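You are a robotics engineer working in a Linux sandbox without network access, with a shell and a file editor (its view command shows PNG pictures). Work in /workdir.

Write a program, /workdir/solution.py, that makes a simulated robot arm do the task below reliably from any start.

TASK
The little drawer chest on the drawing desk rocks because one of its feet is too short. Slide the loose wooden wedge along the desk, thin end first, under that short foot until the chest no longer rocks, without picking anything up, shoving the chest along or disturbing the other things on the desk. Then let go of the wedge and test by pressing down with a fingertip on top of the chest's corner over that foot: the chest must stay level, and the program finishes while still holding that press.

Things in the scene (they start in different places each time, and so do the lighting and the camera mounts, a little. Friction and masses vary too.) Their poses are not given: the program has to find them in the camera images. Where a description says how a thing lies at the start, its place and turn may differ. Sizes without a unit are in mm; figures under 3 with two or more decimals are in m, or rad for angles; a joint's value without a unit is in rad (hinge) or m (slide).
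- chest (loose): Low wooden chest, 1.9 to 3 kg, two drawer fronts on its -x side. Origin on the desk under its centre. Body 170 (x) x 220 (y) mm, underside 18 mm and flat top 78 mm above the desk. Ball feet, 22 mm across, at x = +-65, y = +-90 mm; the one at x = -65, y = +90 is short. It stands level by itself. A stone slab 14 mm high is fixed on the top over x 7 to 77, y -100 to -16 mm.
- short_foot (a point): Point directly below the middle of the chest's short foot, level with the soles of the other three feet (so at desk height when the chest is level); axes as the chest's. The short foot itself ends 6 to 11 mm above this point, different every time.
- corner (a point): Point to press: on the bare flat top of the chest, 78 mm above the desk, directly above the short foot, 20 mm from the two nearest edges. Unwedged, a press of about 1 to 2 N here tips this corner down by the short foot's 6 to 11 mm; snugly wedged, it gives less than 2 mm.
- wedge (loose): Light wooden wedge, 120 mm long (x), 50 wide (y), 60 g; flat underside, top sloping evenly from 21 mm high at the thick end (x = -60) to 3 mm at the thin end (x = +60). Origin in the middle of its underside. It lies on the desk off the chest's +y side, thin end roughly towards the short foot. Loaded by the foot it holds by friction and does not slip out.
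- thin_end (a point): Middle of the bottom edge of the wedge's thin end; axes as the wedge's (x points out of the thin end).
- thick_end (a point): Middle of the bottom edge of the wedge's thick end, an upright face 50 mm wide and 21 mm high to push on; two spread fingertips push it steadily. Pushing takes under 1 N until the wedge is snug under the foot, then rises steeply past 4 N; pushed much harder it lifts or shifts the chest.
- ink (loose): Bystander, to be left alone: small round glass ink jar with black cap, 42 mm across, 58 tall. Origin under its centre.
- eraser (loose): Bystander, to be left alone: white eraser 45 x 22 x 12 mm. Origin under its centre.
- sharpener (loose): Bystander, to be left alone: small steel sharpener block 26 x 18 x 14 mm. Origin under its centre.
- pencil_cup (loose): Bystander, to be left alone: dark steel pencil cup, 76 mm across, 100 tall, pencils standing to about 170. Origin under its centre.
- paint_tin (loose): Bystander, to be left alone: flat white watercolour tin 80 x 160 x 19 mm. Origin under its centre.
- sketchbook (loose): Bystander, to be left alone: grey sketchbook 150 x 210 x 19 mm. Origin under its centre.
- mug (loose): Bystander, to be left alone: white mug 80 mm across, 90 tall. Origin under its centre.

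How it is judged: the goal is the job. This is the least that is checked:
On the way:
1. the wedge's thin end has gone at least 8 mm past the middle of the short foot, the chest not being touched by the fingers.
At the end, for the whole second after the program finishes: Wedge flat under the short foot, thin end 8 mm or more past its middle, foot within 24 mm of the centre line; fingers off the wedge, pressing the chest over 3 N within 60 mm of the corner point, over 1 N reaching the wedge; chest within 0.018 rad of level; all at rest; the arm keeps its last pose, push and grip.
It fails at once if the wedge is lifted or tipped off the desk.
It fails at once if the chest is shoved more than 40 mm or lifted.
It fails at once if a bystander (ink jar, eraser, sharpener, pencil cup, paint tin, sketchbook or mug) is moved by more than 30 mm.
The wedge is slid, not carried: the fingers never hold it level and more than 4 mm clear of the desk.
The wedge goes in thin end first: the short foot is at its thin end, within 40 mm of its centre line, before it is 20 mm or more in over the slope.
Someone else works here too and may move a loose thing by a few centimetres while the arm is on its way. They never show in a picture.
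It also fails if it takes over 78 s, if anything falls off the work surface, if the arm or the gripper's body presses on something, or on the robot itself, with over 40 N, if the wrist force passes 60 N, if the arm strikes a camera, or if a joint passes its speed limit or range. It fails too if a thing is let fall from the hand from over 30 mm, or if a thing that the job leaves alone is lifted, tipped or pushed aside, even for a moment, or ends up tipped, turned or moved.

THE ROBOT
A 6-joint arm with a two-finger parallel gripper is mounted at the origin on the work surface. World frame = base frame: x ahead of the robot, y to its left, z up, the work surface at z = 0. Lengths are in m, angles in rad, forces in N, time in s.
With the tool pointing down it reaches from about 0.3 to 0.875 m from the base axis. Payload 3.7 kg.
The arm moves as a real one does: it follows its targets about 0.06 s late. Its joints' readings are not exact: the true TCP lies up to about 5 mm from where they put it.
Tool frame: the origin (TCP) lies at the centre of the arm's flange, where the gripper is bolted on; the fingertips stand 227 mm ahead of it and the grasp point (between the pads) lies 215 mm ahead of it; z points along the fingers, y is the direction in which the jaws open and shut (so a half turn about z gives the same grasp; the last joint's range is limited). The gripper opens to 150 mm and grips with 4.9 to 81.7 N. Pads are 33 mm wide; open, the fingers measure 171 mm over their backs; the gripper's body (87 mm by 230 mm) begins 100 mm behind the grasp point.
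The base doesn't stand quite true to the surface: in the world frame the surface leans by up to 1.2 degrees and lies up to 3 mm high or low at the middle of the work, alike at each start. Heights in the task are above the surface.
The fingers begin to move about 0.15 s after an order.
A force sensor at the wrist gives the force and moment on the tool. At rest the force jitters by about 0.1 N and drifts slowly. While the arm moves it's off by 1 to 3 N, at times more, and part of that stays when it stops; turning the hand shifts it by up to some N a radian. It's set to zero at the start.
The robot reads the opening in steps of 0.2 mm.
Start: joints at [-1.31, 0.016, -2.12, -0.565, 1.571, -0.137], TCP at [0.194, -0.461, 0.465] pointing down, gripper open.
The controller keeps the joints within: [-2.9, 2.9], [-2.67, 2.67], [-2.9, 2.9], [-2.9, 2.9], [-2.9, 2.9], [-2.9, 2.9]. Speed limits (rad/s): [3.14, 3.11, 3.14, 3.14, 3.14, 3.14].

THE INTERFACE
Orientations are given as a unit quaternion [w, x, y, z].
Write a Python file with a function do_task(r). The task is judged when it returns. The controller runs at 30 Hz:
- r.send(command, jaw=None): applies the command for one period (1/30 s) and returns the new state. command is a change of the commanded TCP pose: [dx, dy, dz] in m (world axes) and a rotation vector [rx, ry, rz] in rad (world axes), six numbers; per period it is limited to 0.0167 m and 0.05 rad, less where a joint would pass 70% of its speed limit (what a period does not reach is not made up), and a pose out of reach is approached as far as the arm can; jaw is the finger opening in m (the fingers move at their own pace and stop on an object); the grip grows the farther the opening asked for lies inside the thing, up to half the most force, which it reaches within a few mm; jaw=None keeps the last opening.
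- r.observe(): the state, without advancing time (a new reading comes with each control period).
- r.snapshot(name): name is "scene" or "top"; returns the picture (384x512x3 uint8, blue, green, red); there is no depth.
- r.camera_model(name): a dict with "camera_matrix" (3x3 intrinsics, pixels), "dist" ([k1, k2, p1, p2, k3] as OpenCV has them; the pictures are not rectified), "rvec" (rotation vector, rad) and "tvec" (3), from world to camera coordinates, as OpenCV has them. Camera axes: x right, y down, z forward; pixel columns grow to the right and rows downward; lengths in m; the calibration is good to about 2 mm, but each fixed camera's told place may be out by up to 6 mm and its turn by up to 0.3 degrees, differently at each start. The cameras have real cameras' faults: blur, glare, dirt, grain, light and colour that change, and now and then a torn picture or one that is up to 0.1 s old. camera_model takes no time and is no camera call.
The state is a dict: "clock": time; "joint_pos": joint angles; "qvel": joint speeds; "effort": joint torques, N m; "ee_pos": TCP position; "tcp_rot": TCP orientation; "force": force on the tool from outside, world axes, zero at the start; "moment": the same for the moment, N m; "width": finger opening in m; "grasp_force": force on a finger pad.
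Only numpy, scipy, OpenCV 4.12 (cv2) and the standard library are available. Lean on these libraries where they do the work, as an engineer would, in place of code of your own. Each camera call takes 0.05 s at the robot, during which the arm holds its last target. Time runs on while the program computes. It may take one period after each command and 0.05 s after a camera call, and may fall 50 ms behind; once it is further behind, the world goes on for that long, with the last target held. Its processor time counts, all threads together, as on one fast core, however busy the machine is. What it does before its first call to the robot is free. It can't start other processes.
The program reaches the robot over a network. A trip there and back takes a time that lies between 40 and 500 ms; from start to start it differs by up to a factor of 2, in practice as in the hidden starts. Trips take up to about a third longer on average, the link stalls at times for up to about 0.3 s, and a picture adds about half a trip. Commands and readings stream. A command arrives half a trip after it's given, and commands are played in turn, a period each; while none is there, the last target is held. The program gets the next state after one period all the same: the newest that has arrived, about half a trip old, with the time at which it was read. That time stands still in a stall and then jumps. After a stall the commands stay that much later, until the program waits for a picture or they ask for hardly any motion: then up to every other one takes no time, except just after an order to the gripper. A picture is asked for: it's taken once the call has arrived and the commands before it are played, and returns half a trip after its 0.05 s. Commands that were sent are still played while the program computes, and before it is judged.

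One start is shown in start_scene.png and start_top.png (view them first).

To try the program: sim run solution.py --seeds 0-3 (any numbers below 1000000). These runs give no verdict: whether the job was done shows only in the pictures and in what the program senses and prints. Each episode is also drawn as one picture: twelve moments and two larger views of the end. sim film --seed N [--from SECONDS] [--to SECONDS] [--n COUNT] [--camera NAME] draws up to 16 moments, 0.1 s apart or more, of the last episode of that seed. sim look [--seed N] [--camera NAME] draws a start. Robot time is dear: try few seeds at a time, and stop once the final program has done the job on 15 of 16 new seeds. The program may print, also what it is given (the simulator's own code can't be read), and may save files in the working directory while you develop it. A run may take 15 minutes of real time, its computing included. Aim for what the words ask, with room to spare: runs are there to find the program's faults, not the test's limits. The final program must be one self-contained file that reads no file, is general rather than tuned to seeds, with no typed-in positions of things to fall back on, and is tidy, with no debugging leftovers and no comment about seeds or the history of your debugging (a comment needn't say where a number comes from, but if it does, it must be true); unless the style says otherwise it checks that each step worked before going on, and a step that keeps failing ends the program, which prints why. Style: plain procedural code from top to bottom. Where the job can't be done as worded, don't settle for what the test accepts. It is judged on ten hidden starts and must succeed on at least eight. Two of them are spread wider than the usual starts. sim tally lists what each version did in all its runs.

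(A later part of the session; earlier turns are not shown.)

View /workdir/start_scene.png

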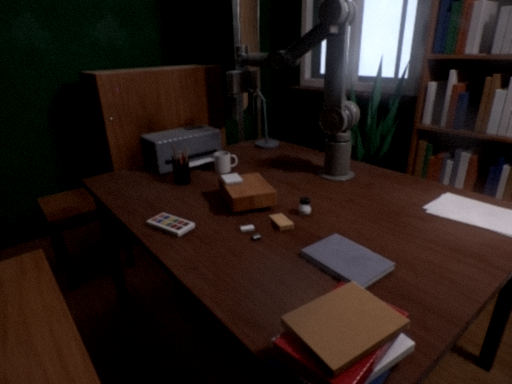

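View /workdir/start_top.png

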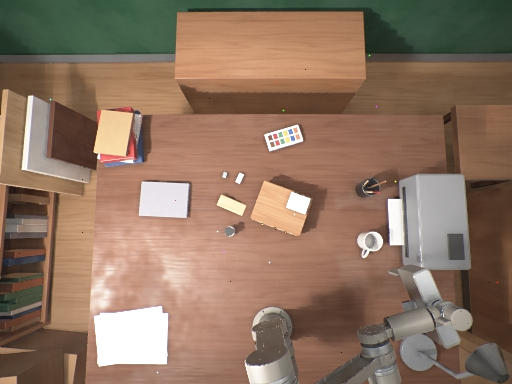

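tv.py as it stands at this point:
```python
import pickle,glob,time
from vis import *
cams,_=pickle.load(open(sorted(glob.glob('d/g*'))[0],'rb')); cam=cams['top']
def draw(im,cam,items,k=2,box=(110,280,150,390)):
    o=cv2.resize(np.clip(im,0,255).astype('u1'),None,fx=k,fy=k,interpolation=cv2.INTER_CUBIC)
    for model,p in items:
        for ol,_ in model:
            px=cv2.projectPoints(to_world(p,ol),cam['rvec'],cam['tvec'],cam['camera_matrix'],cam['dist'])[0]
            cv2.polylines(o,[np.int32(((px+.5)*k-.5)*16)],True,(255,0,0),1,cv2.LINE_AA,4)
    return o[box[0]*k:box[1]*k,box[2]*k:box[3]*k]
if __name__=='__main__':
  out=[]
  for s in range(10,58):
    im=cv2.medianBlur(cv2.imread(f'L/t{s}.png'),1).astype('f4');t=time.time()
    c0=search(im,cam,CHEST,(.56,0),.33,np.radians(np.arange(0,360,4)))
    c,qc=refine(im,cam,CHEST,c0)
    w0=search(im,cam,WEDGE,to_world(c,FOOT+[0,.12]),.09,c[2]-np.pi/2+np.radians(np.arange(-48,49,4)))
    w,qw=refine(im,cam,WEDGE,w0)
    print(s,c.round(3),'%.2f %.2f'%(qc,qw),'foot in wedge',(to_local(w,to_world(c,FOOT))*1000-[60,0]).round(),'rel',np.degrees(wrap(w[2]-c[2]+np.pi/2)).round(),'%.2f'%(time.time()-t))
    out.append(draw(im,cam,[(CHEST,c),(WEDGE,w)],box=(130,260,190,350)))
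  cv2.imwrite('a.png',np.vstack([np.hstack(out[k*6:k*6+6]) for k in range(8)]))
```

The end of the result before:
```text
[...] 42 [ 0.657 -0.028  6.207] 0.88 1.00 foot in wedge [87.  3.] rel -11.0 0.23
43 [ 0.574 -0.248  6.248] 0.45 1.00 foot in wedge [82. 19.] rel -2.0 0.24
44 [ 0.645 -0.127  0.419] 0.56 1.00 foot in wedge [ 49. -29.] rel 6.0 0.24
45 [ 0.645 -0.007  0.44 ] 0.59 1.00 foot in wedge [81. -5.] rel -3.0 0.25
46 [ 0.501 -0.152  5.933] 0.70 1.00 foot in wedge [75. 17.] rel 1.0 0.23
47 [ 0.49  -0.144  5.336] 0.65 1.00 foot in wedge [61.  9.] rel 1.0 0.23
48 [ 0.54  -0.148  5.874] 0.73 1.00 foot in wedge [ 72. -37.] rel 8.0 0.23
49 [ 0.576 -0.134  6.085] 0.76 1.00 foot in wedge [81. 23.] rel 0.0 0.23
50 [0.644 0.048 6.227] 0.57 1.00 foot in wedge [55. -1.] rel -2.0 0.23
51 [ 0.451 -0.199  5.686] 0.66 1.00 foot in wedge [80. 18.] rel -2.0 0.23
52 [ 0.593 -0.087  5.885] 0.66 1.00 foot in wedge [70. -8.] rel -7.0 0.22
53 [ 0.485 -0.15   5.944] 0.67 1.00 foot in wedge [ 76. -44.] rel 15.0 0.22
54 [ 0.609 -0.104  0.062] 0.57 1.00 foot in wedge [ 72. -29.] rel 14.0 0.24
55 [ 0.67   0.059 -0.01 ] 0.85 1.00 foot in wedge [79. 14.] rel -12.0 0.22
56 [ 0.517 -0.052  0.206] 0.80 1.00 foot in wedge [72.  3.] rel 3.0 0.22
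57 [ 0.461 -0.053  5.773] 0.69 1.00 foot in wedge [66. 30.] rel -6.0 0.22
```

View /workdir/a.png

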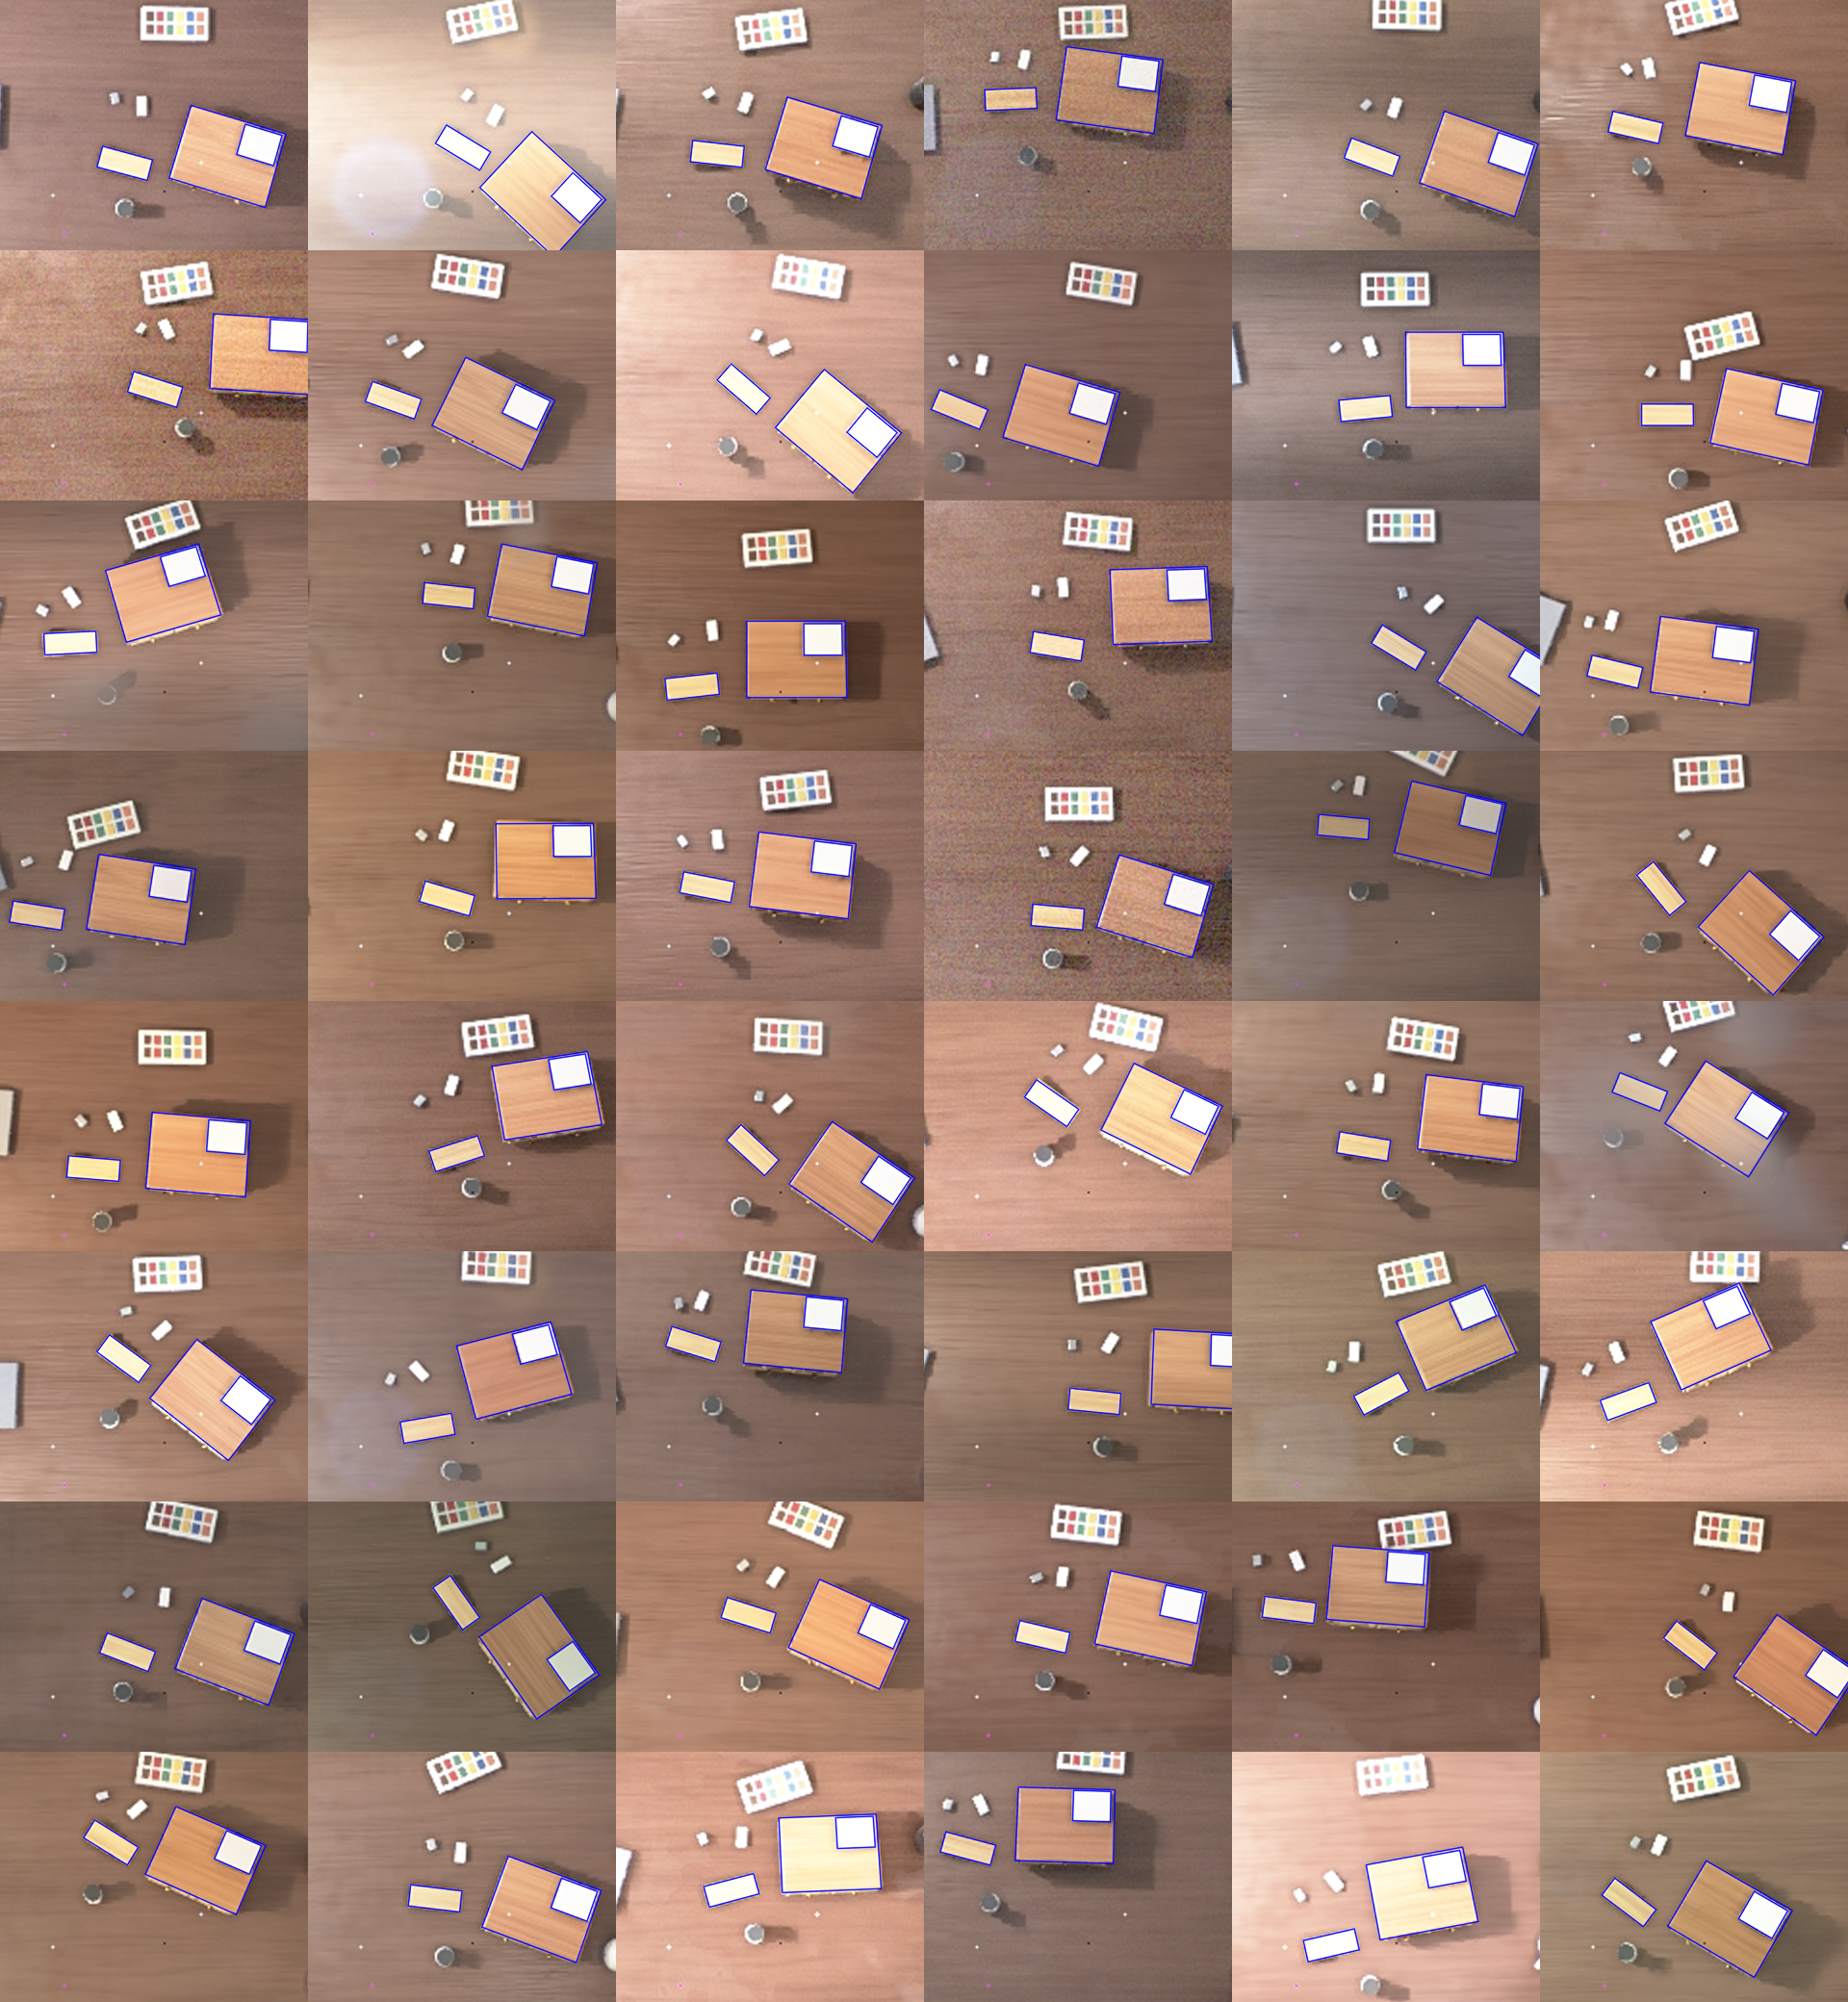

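```bash
cd /workdir; cat vis.py > ex.py; cat >> ex.py <<'E'

import pickle,time
from scipy.spatial.transform import Rotation
def do_task(r):
    cams={n:r.camera_model(n) for n in("top","scene")}; cam=cams['top']
    log=[];shots=[]
    s=r.observe()
    cur={'p':s['ee_pos'].copy(),'R':Rotation.from_quat(s['tcp_rot'],scalar_first=True)}
    def step(p,R,jaw=None):
        s=r.send(np.r_[p-cur['p'],(R*cur['R'].inv()).as_rotvec()],jaw); cur['p']=p;cur['R']=R
        log.append((s,p.copy()));return s
    def move(p,yaw,T,jaw=None):
        p0,R0=cur['p'],cur['R'];R1=Rotation.from_euler('xz',[np.pi,yaw]);rv=(R1*R0.inv()).as_rotvec()
        n=int(T*30)
        for i in range(1,n+1):
            u=(1-np.cos(np.pi*i/n))/2
            step(p0+u*(np.array(p)-p0),Rotation.from_rotvec(u*rv)*R0,jaw)
    def wait(T):
        for i in range(int(T*30)): s=step(cur['p'],cur['R'])
        return s
    def shot():
        s=wait(.4); shots.append((s,r.snapshot('top'),r.snapshot('scene')));print(s['clock'],s['ee_pos']-cur['p'],s['joint_pos'].round(2),s['force'].round(2))
    shot()
    im=shots[0][1].astype('f4')
    c,qc=refine(im,cam,CHEST,search(im,cam,CHEST,(.56,0),.33,np.radians(np.arange(0,360,4))))
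    w,qw=refine(im,cam,WEDGE,search(im,cam,WEDGE,to_world(c,FOOT+[0,.12]),.09,c[2]-np.pi/2+np.radians(np.arange(-48,49,4))))
    print(c,qc,w,qw)
    yaw=wrap(w[2]+np.pi)
    move([.45,-.2,.47],-.2,1.6)
    g=to_world(w,[-.04,0]);b=to_world(w,[-.1,0])
    move([*g,.40],yaw,2.2,.08);shot()
    move([*g,.227+.04],yaw,1.2);shot()
    move([*b,.227+.04],yaw,1,.02);shot()
    move([*b,.227+.018],yaw,.6);f0=wait(.6)['force']
    for i in range(250):
        s=step(cur['p']-[0,0,.004/30],cur['R'])
        if s['force'][2]-f0[2]>4:break
    wait(.7);move(cur['p']+[0,0,.008],yaw,.4);shot()
    move([*to_world(w,[-.07,0]),cur['p'][2]],yaw,1.5);wait(.6)
    for i in range(90): step(cur['p']+np.r_[heading(w[2]),0]*.004/30,cur['R'])
    shot()
    move([*b,cur['p'][2]],yaw,1);move([*b,.37],yaw,1)
    move([*to_world(c,FOOT),.35],yaw,1.3,0);shot()
    pickle.dump((cams,c,w,log,shots),open(f'd/e{int(time.time()*1000)%100000}.pkl','wb'))
E
sim run ex.py --seeds 13; sim run ex.py --seeds 47; ls -t d pics
```

```text
seed 13: ran (33.93 s, 0.24 s of it while the program computed)
  peaks (forces smoothed over 0.04 s; joint_speed as a share of its limit): {'wrist_N': 37.02, 'joint_speed': 0.25}
  printed:
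    0.25 [-1.91673660e-05 -1.37726912e-05  1.17622838e-05] [-1.31  0.02 -2.12 -0.56  1.57 -0.14] [-0.1   0.03  0.03]
    [ 0.64655431 -0.05642322  6.13186375] 0.7159090909090909 [0.6393731  0.17222154 4.77616224] 1.0
    5.7167 [-0.00018425  0.00063199 -0.00015881] [ 0.22  0.48 -1.72 -0.63  1.57 -1.41] [ 5.18 -1.94  0.08]
    8.3167 [-1.02629064e-04  2.11492181e-05 -4.84390630e-04] [ 0.22  0.72 -1.83 -0.98  1.57 -1.41] [ 5.26 -1.54 -0.31]
    10.6583 [-0.00010435  0.00040814  0.00028613] [ 0.31  0.74 -1.77 -0.94  1.57 -1.33] [ 5.14 -1.96 -0.08]
    20.3 [-1.59225751e-04 -8.12086472e-06  1.53209553e-04] [ 0.31  0.82 -1.78 -1.03  1.57 -1.33] [ 5.13 -1.43  0.16]
    26.7917 [-1.14246868e-05 -2.75661865e-05  3.15072834e-04] [ 0.25  0.8  -1.82 -1.06  1.57 -1.39] [ 4.98 -1.56  0.03]
    31.5167 [-9.19055884e-05 -5.97723997e-04  1.05174675e-04] [-0.04  0.43 -2.02 -0.88  1.57 -1.68] [ 4.92 -1.63  0.  ]
seed 13 drawn, picture: /workdir/pics/film_5_13.png
1 run
seed 47: ran (34.06 s, 0.24 s of it while the program computed)
  peaks (forces smoothed over 0.04 s; joint_speed as a share of its limit): {'wrist_N': 36.03, 'joint_speed': 0.25}
  printed:
    0.25 [ 1.01613217e-05  3.70938864e-06 -5.52083509e-06] [-1.31  0.02 -2.12 -0.56  1.57 -0.14] [-0.07 -0.02  0.05]
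    [ 0.48561155 -0.13643871  5.29871292] 0.6363636363636364 [0.62364482 0.03497999 3.72801838] 1.0
    5.625 [-0.00017742 -0.0001265   0.00016258] [-0.02  0.46 -1.77 -0.65  1.57 -0.6 ] [ 2.84  2.44 -0.2 ]
    8.2 [-9.18857693e-05 -7.34374632e-06 -4.43523846e-04] [-0.02  0.7  -1.87 -1.    1.57 -0.6 ] [ 2.24  1.83 -0.63]
    10.6167 [0.00013279 0.00022689 0.00019663] [ 0.03  0.78 -1.68 -0.89  1.57 -0.56] [ 2.3   2.04 -0.07]
    20.3917 [-2.26751314e-04  1.67335214e-05 -2.04789487e-04] [ 0.03  0.85 -1.69 -0.97  1.57 -0.56] [2.23 2.02 0.17]
    26.9083 [0.00060661 0.00045819 0.00031439] [-0.    0.8  -1.82 -1.06  1.57 -0.59] [ 2.69  2.1  -0.37]
    31.6417 [-4.27372361e-04 -2.49003238e-05 -1.00220592e-04] [-0.19  0.31 -2.24 -0.98  1.57 -0.78] [ 1.92  2.13 -0.48]
seed 47 drawn, picture: /workdir/pics/film_6_47.png
1 run
pics:
film_6_47.png
film_5_13.png
look_1.png

d:
e437.pkl
e77710.pkl
g3_31511.pkl
g2_31413.pkl
g1_31244.pkl
g0_31072.pkl
```

```bash
cd /workdir; cat > pl.py <<'E'
import cv2,numpy as np
def plot(t,series,W=1800,H=220):
    out=[]
    for name,y in series:
        y=np.array(y).reshape(len(t),-1);im=np.full((H,W,3),255,'u1');lo,hi=y.min(),y.max()+1e-9
        for v in np.linspace(lo,hi,5):
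            Y=int(H-12-(v-lo)/(hi-lo)*(H-30));cv2.line(im,(0,Y),(W,Y),(225,)*3);cv2.putText(im,'%.3f'%v,(0,Y),0,.4,(0,0,0))
        for v in range(int(t[0]),int(t[-1])+1,2):
            X=int((v-t[0])/(t[-1]-t[0])*W);cv2.line(im,(X,0),(X,H),(225,)*3);cv2.putText(im,str(v),(X,H-1),0,.4,(0,0,0))
        for k in range(y.shape[1]):
            cv2.polylines(im,[np.int32(np.c_[(t-t[0])/(t[-1]-t[0])*W,H-12-(y[:,k]-lo)/(hi-lo)*(H-30)])],False,[(0,0,255),(0,160,0),(255,0,0)][k%3])
        cv2.putText(im,name,(80,14),0,.5,(0,0,0));out.append(im)
    return np.vstack(out)
E
cat > v2.py <<'E'
import pickle,glob
from pl import *
P=[];I=[]
for f in['d/e77710.pkl','d/e437.pkl']:
    cams,c,w,log,shots=pickle.load(open(f,'rb'))
    t=np.array([s['clock'] for s,_ in log]);g=lambda k:np.array([s[k] for s,_ in log])
    P.append(plot(t,[('F',np.clip(g('force'),-8,10)),('M',np.clip(g('moment'),-2,2)),('z',np.clip(np.c_[g('ee_pos')[:,2],[p[2] for _,p in log]],0,.25)),('w',g('width'))]))
    i=np.argmax(g('force')[:,2])
    for s,p in log[i-16:i+24:2]:print('%.3f %.4f %.4f'%(s['clock'],s['ee_pos'][2],p[2]),s['force'].round(1))
    z=lambda im,b:cv2.resize(im[b[0]:b[1],b[2]:b[3]],None,fx=3,fy=3,interpolation=cv2.INTER_CUBIC)
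    gam=lambda im:np.uint8(255*(im/255)**.6)
    I.append(np.vstack([np.hstack([z(shots[k][1],(90,260,160,320)) for k in(1,2,5,6)]),np.hstack([z(gam(shots[k][2]),(100,270,190,350)) for k in(1,2,5,6)])]))
cv2.imwrite('a.png',np.vstack(P));cv2.imwrite('b.png',np.vstack(I))
E
python3 v2.py
```

View /workdir/a.png

View /workdir/b.png

View /workdir/pics/film_5_13.png

```text
18.833 0.2237 0.2211 [ 0.  -3.7  6.3]
18.908 0.2237 0.2211 [-2.2 -4.6  9.1]
18.975 0.2237 0.2211 [-4.6 -5.6 12.2]
19.033 0.2237 0.2211 [-6.7 -6.5 14.9]
19.100 0.2236 0.2211 [-9.  -7.5 17.9]
19.175 0.2236 0.2211 [-12.1  -8.4  21.4]
19.250 0.2236 0.2211 [-15.1  -9.4  24.9]
19.283 0.2236 0.2211 [-16.3 -10.   26.3]
19.350 0.2236 0.2211 [-17.7 -10.4  28.7]
19.450 0.2236 0.2211 [-17.4 -10.4  28.1]
19.517 0.2236 0.2211 [-17.4 -10.5  28. ]
19.567 0.2236 0.2217 [-17.3 -10.5  27.8]
19.625 0.2236 0.2231 [-17.2 -10.5  27.9]
19.683 0.2236 0.2251 [-17.4 -10.5  28. ]
19.742 0.2236 0.2271 [-17.7 -10.3  28. ]
19.842 0.2236 0.2286 [-17.5 -10.4  27.9]
19.900 0.2236 0.2291 [-16.2 -10.1  25.7]
19.992 0.2237 0.2291 [ 3.  -2.7  6.3]
20.050 0.2239 0.2291 [ 5.  -1.2 -0.2]
20.100 0.2245 0.2291 [ 4.8 -2.  -0.5]
18.808 0.2231 0.2207 [1.7 2.1 1.2]
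18.875 0.2230 0.2205 [-2.6  1.9  5.5]
18.967 0.2230 0.2205 [-5.7  1.7  9.1]
19.042 0.2229 0.2205 [-8.7  1.6 12.3]
19.108 0.2229 0.2205 [-11.7   1.7  15.6]
19.142 0.2229 0.2205 [-13.    1.4  16.8]
19.208 0.2229 0.2205 [-15.8   1.3  20.2]
19.308 0.2228 0.2205 [-20.2   1.3  24.8]
19.375 0.2228 0.2205 [-22.1   1.   27.1]
19.442 0.2228 0.2205 [-21.9   1.1  26.5]
19.500 0.2228 0.2205 [-21.8   1.1  26.7]
19.575 0.2228 0.2205 [-21.7   1.   26.6]
19.642 0.2228 0.2206 [-21.9   1.   26.7]
19.725 0.2228 0.2216 [-21.9   0.8  26.7]
19.725 0.2228 0.2234 [-21.9   0.8  26.7]
19.792 0.2228 0.2255 [-21.7   1.   26.7]
19.917 0.2228 0.2273 [-22.    1.1  26.8]
19.992 0.2228 0.2283 [-21.8   1.   26.7]
20.058 0.2228 0.2285 [-19.3   1.4  22.7]
20.108 0.2230 0.2285 [-2.5  2.1  5.9]
```

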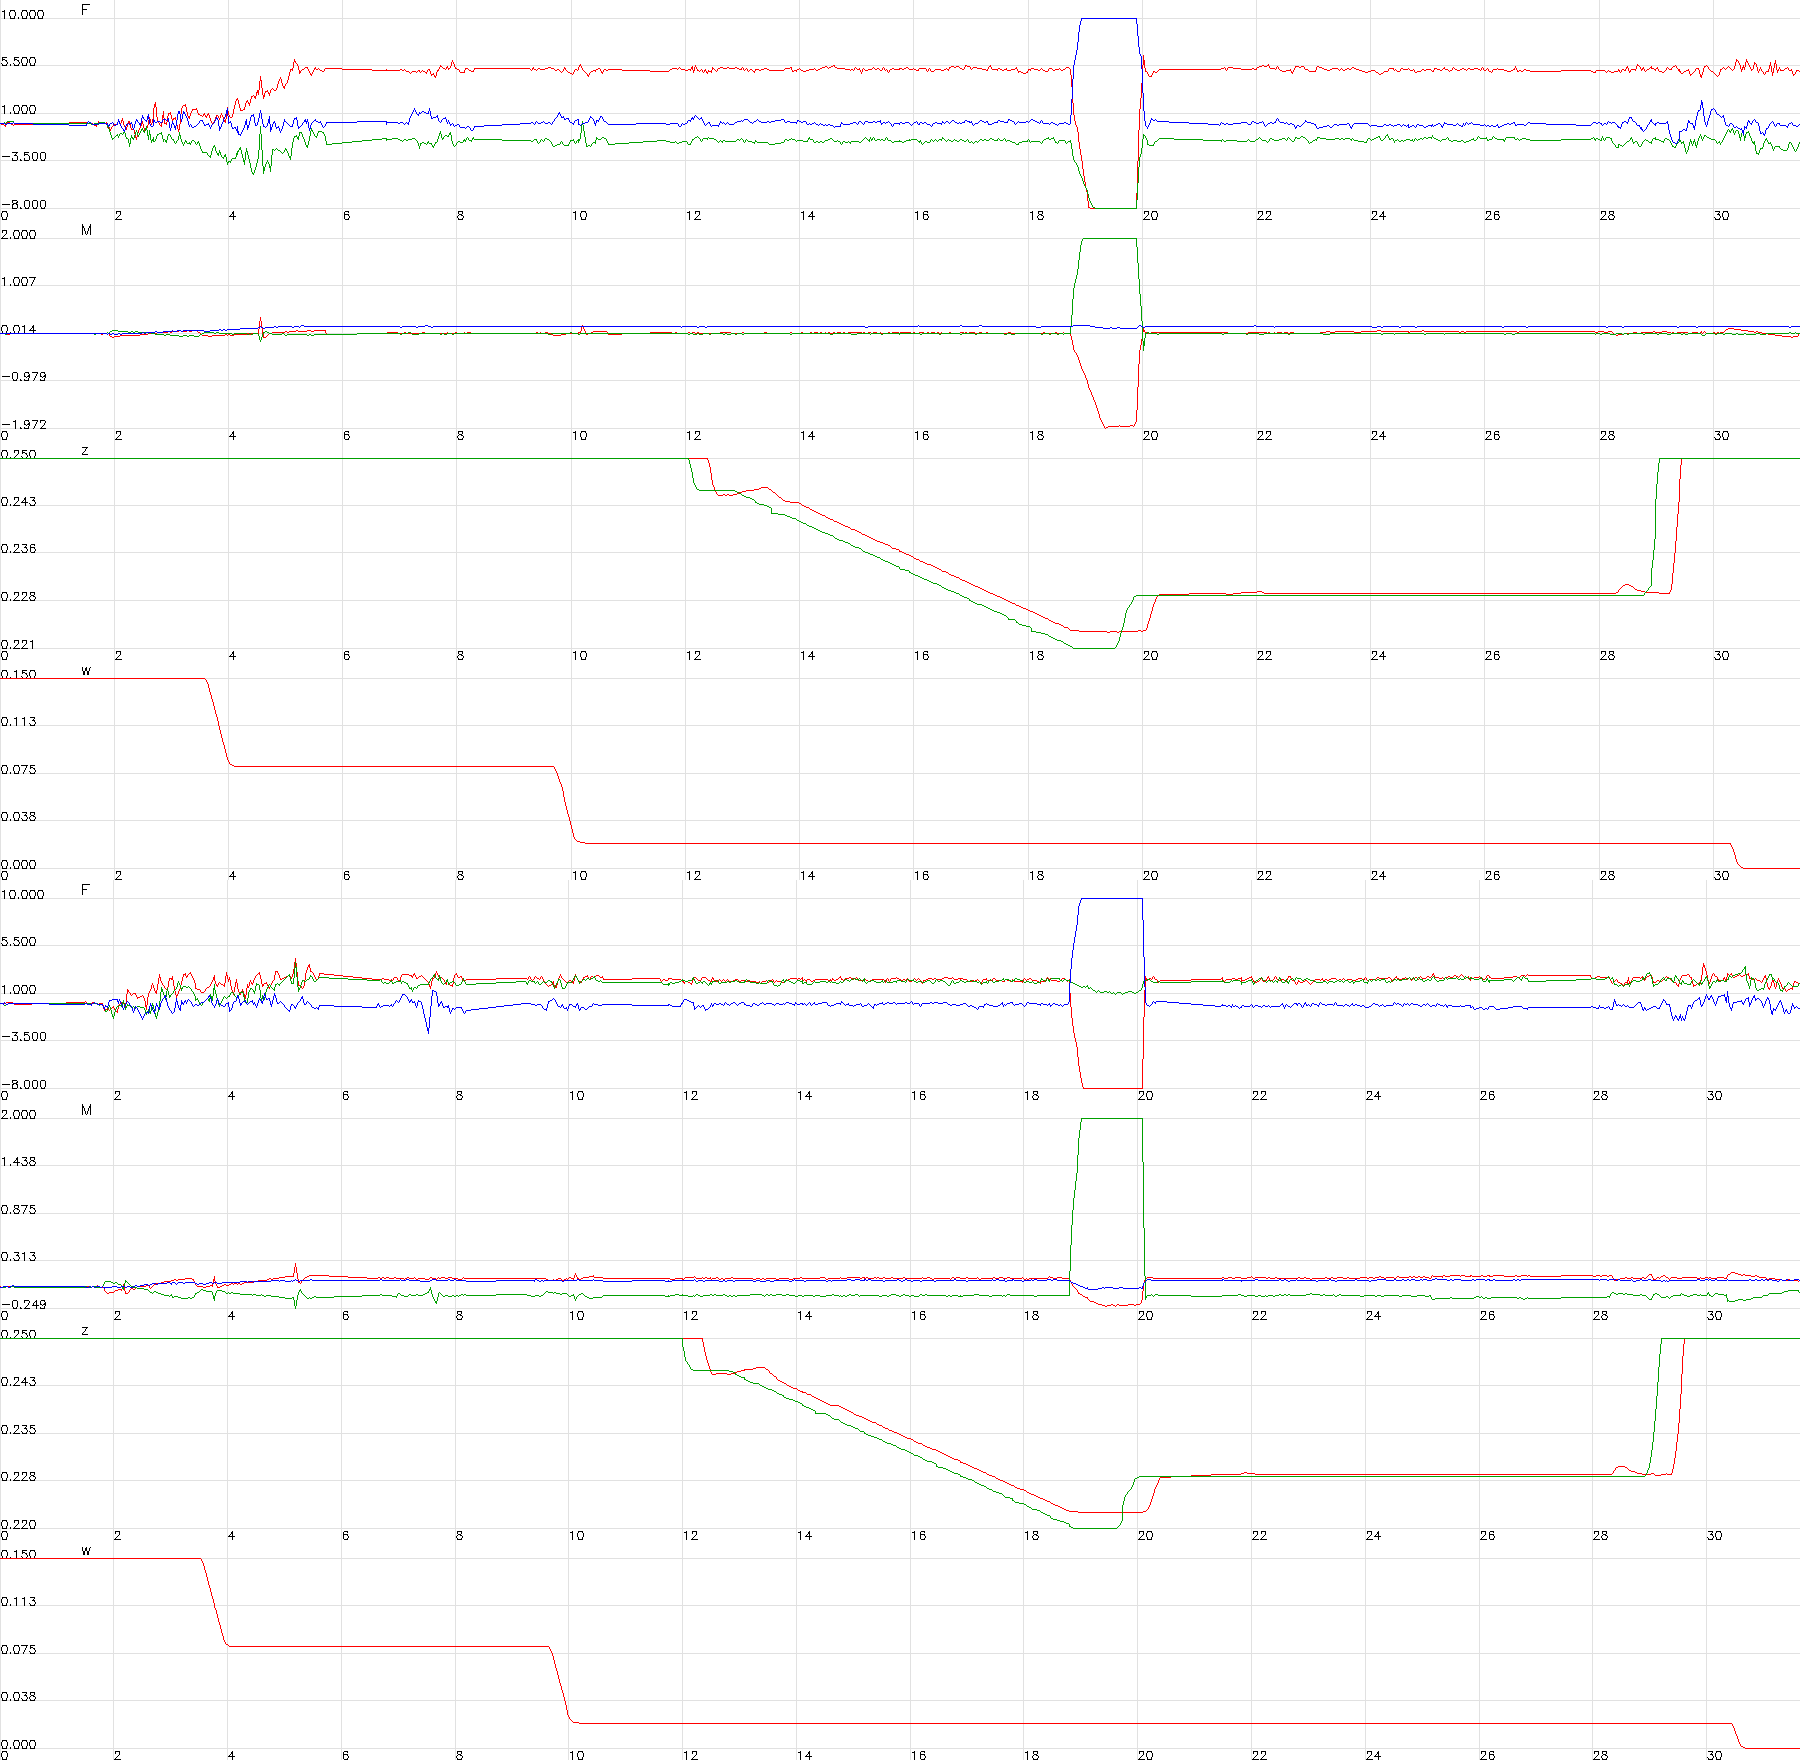

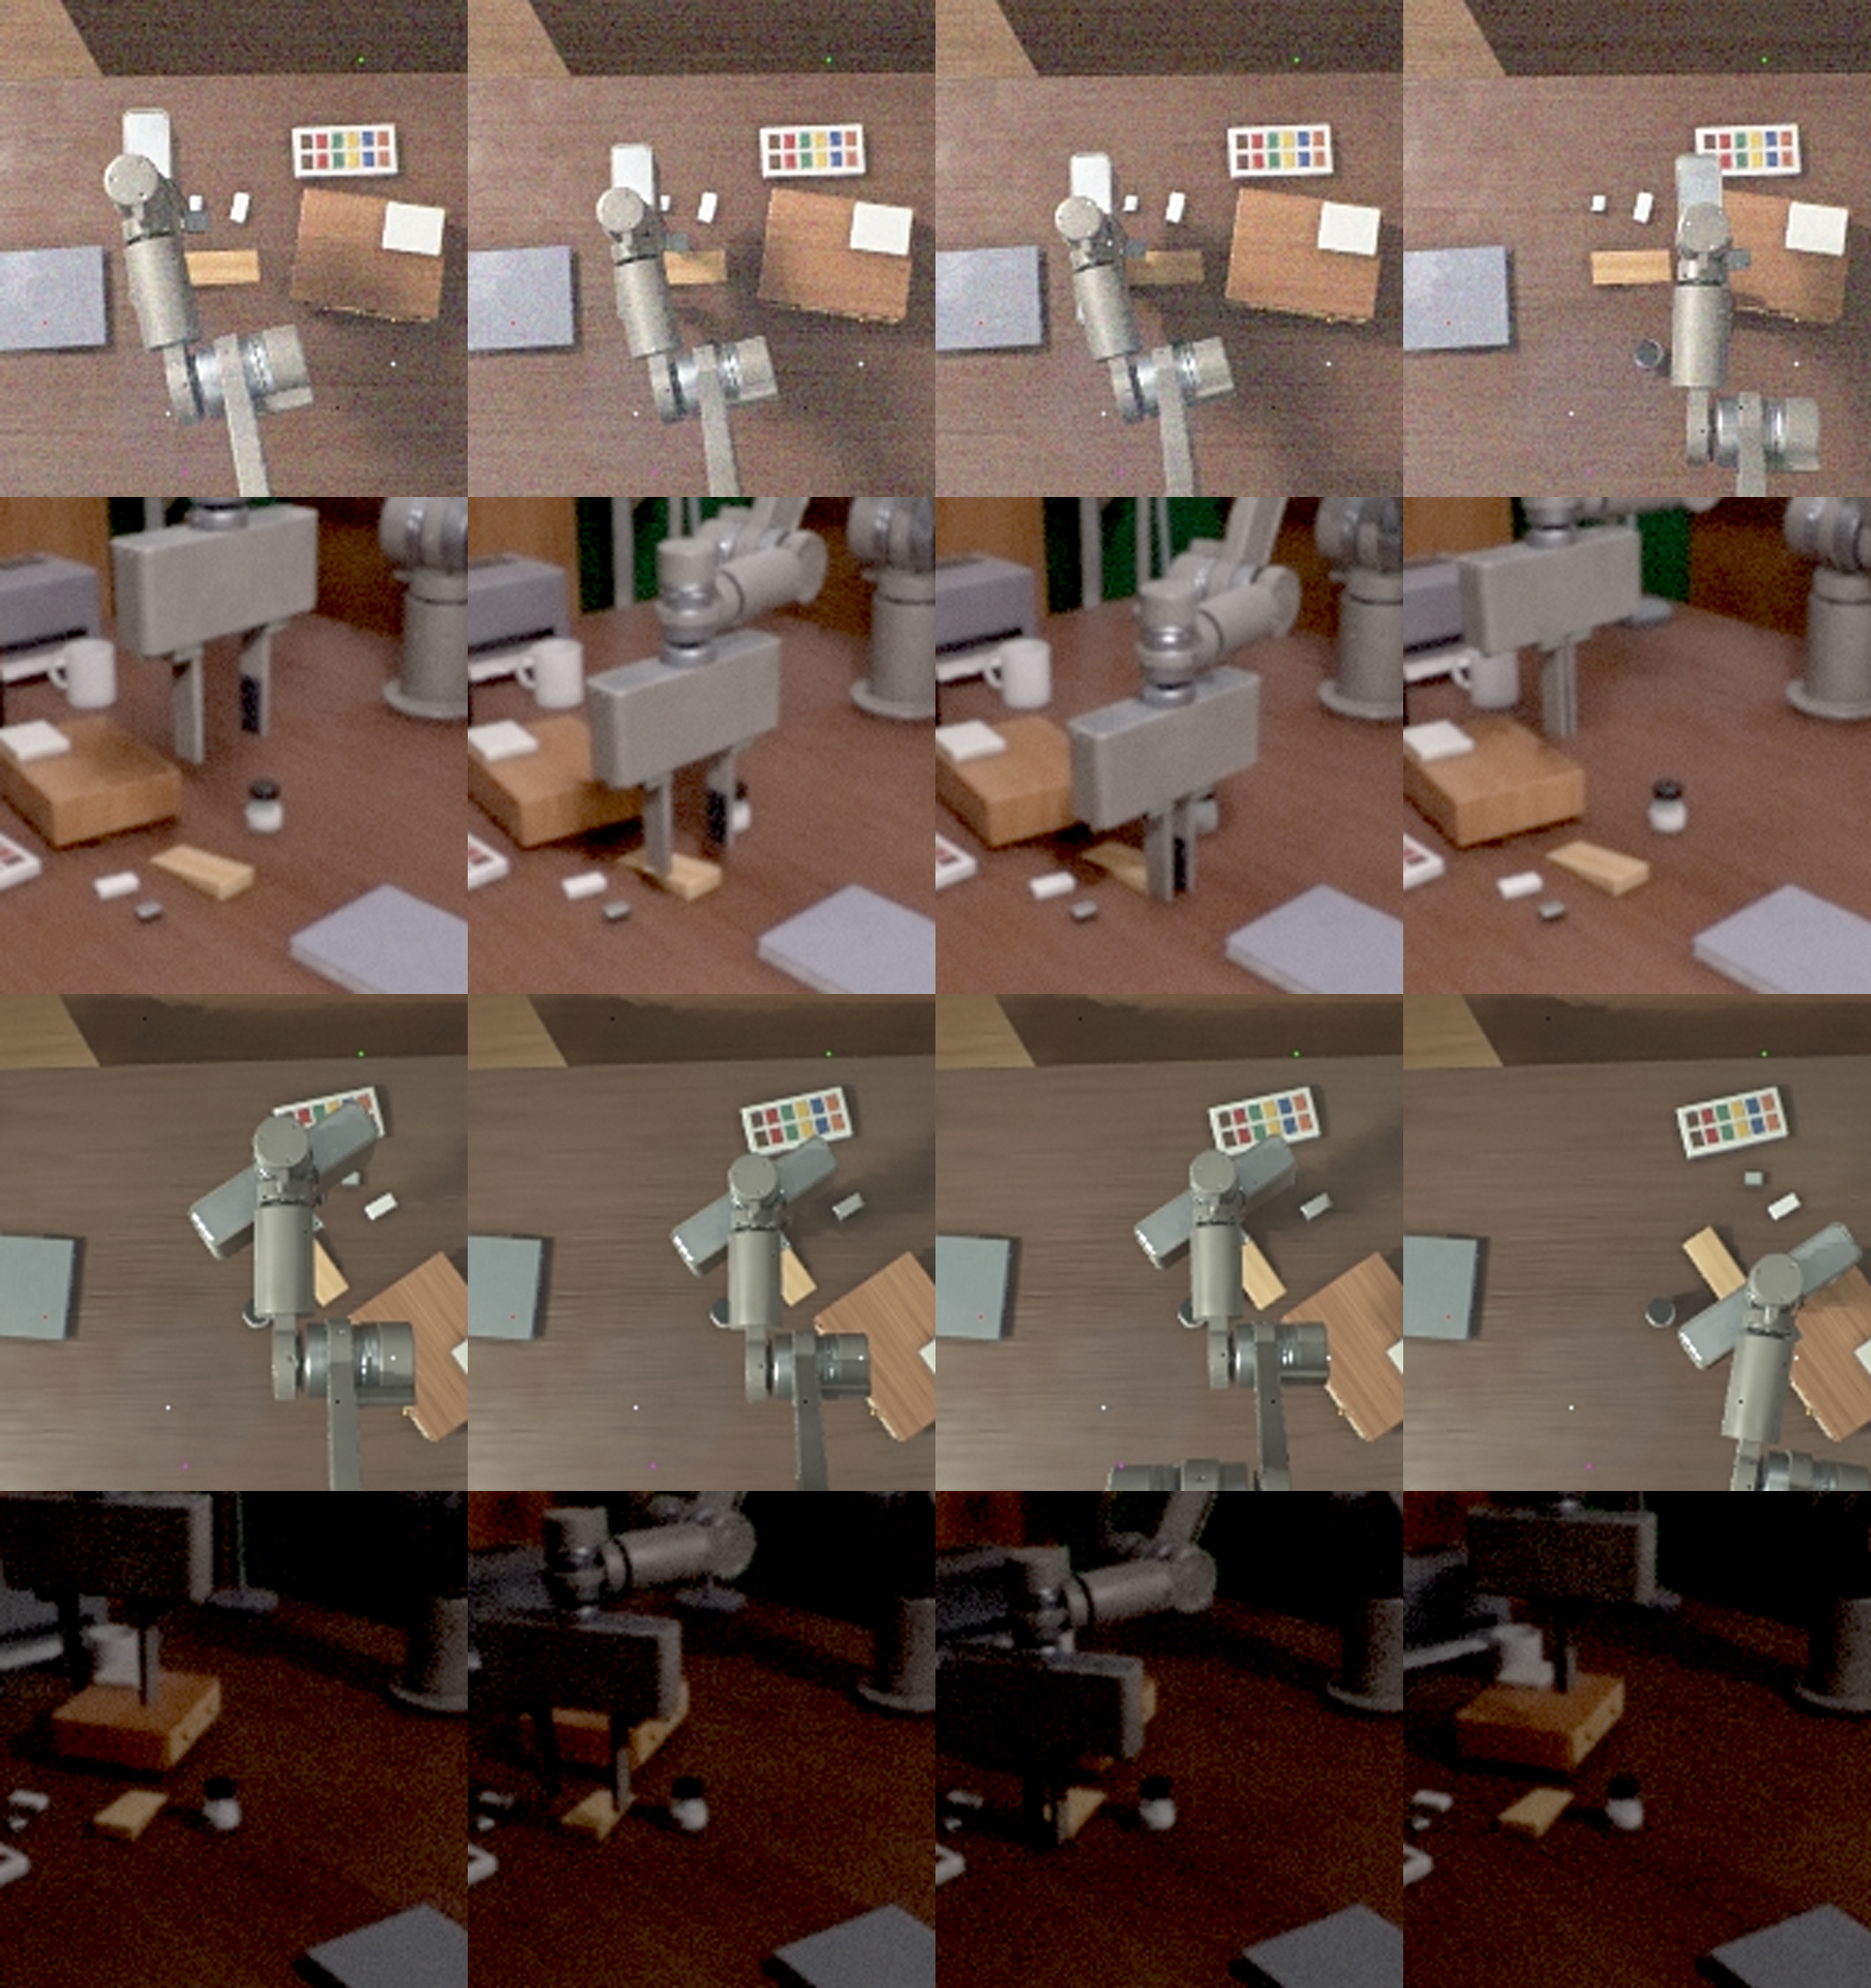

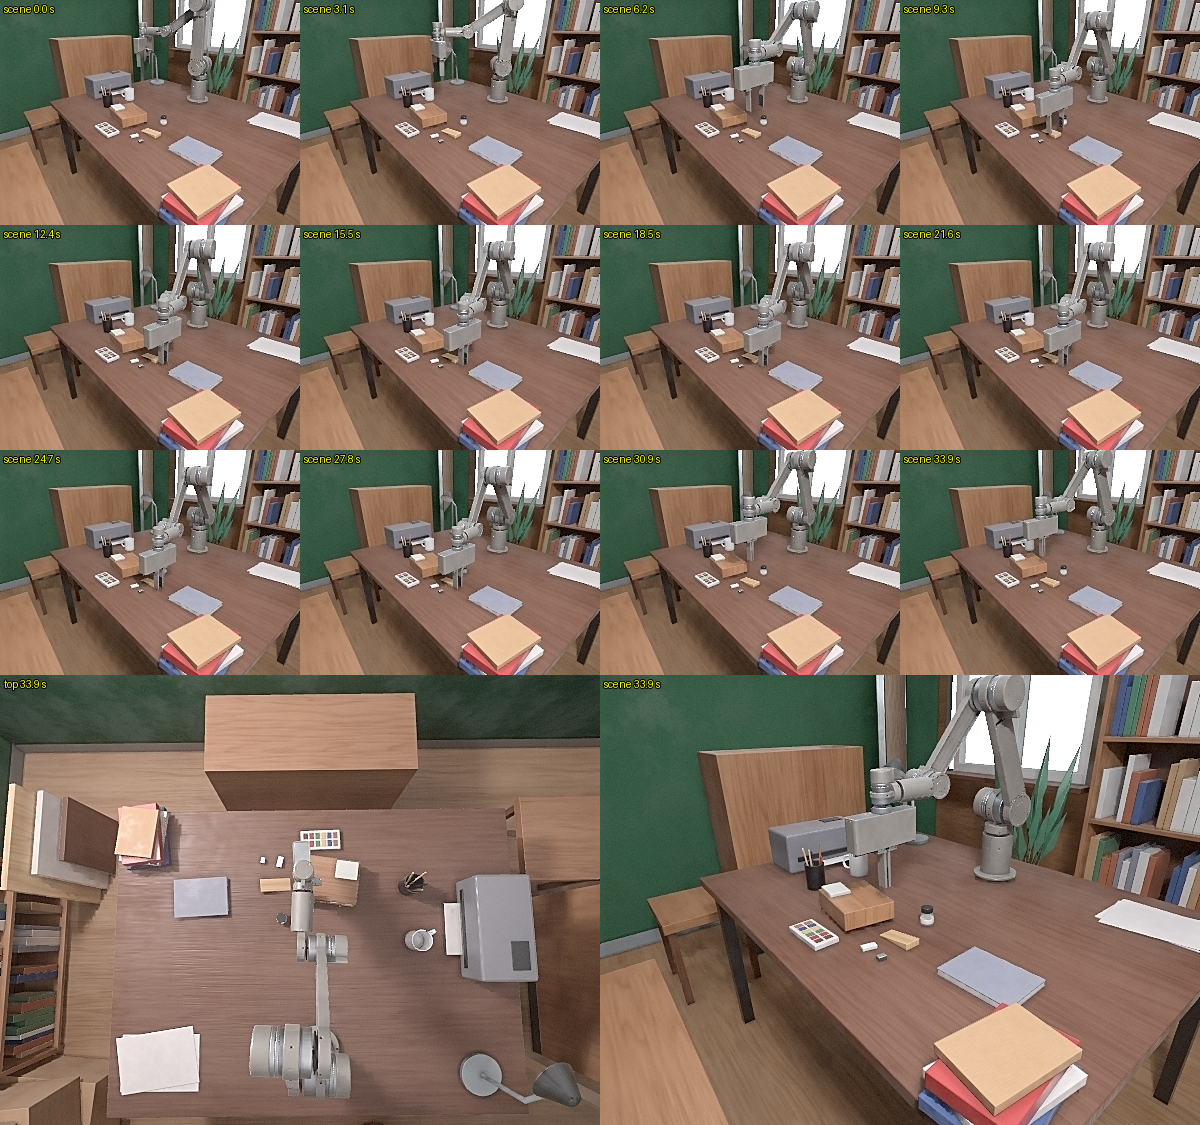

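```bash
cd /workdir; cat > to.py <<'E'
from tv import *
from scipy import ndimage
CELL=.002
def clutter(picture,cam,chest,wedge):
    axis=np.arange(-100,101)*CELL
    local=np.stack([*np.meshgrid(axis,axis),np.full((201,201),.015)],-1)
    world=to_world(wedge,local)
    clean=cv2.medianBlur(picture.astype(np.uint8),3)
    logs=np.log(cv2.GaussianBlur(clean.astype(np.float32),(0,0),.7)+10)-np.log(cv2.medianBlur(clean,61).astype(np.float32)+10)
    b,g,rr=np.moveaxis(sample(logs,cam,world),-1,0)
    return sample(picture,cam,world),b,b-rr
out=[]
for s in range(10,58,2):
    s+=s//2%2
    im=cv2.imread(f'L/t{s}.png').astype('f4')
    c,qc=refine(im,cam,CHEST,search(im,cam,CHEST,(.56,0),.33,np.radians(np.arange(0,360,4))))
    w,qw=refine(im,cam,WEDGE,search(im,cam,WEDGE,to_world(c,FOOT+[0,.12]),.09,c[2]-np.pi/2+np.radians(np.arange(-48,49,4))))
    v,b,ch=clutter(im,cam,c,w)
    g=lambda a:np.dstack([a]*3)
    out.append(np.clip(np.hstack([v,g(128+b*250),g(128+ch*500)]),0,255).astype('u1'))
cv2.imwrite('a.png',np.vstack([np.hstack(out[k*3:k*3+3]) for k in range(8)]))
E
python3 to.py
```

View /workdir/a.png

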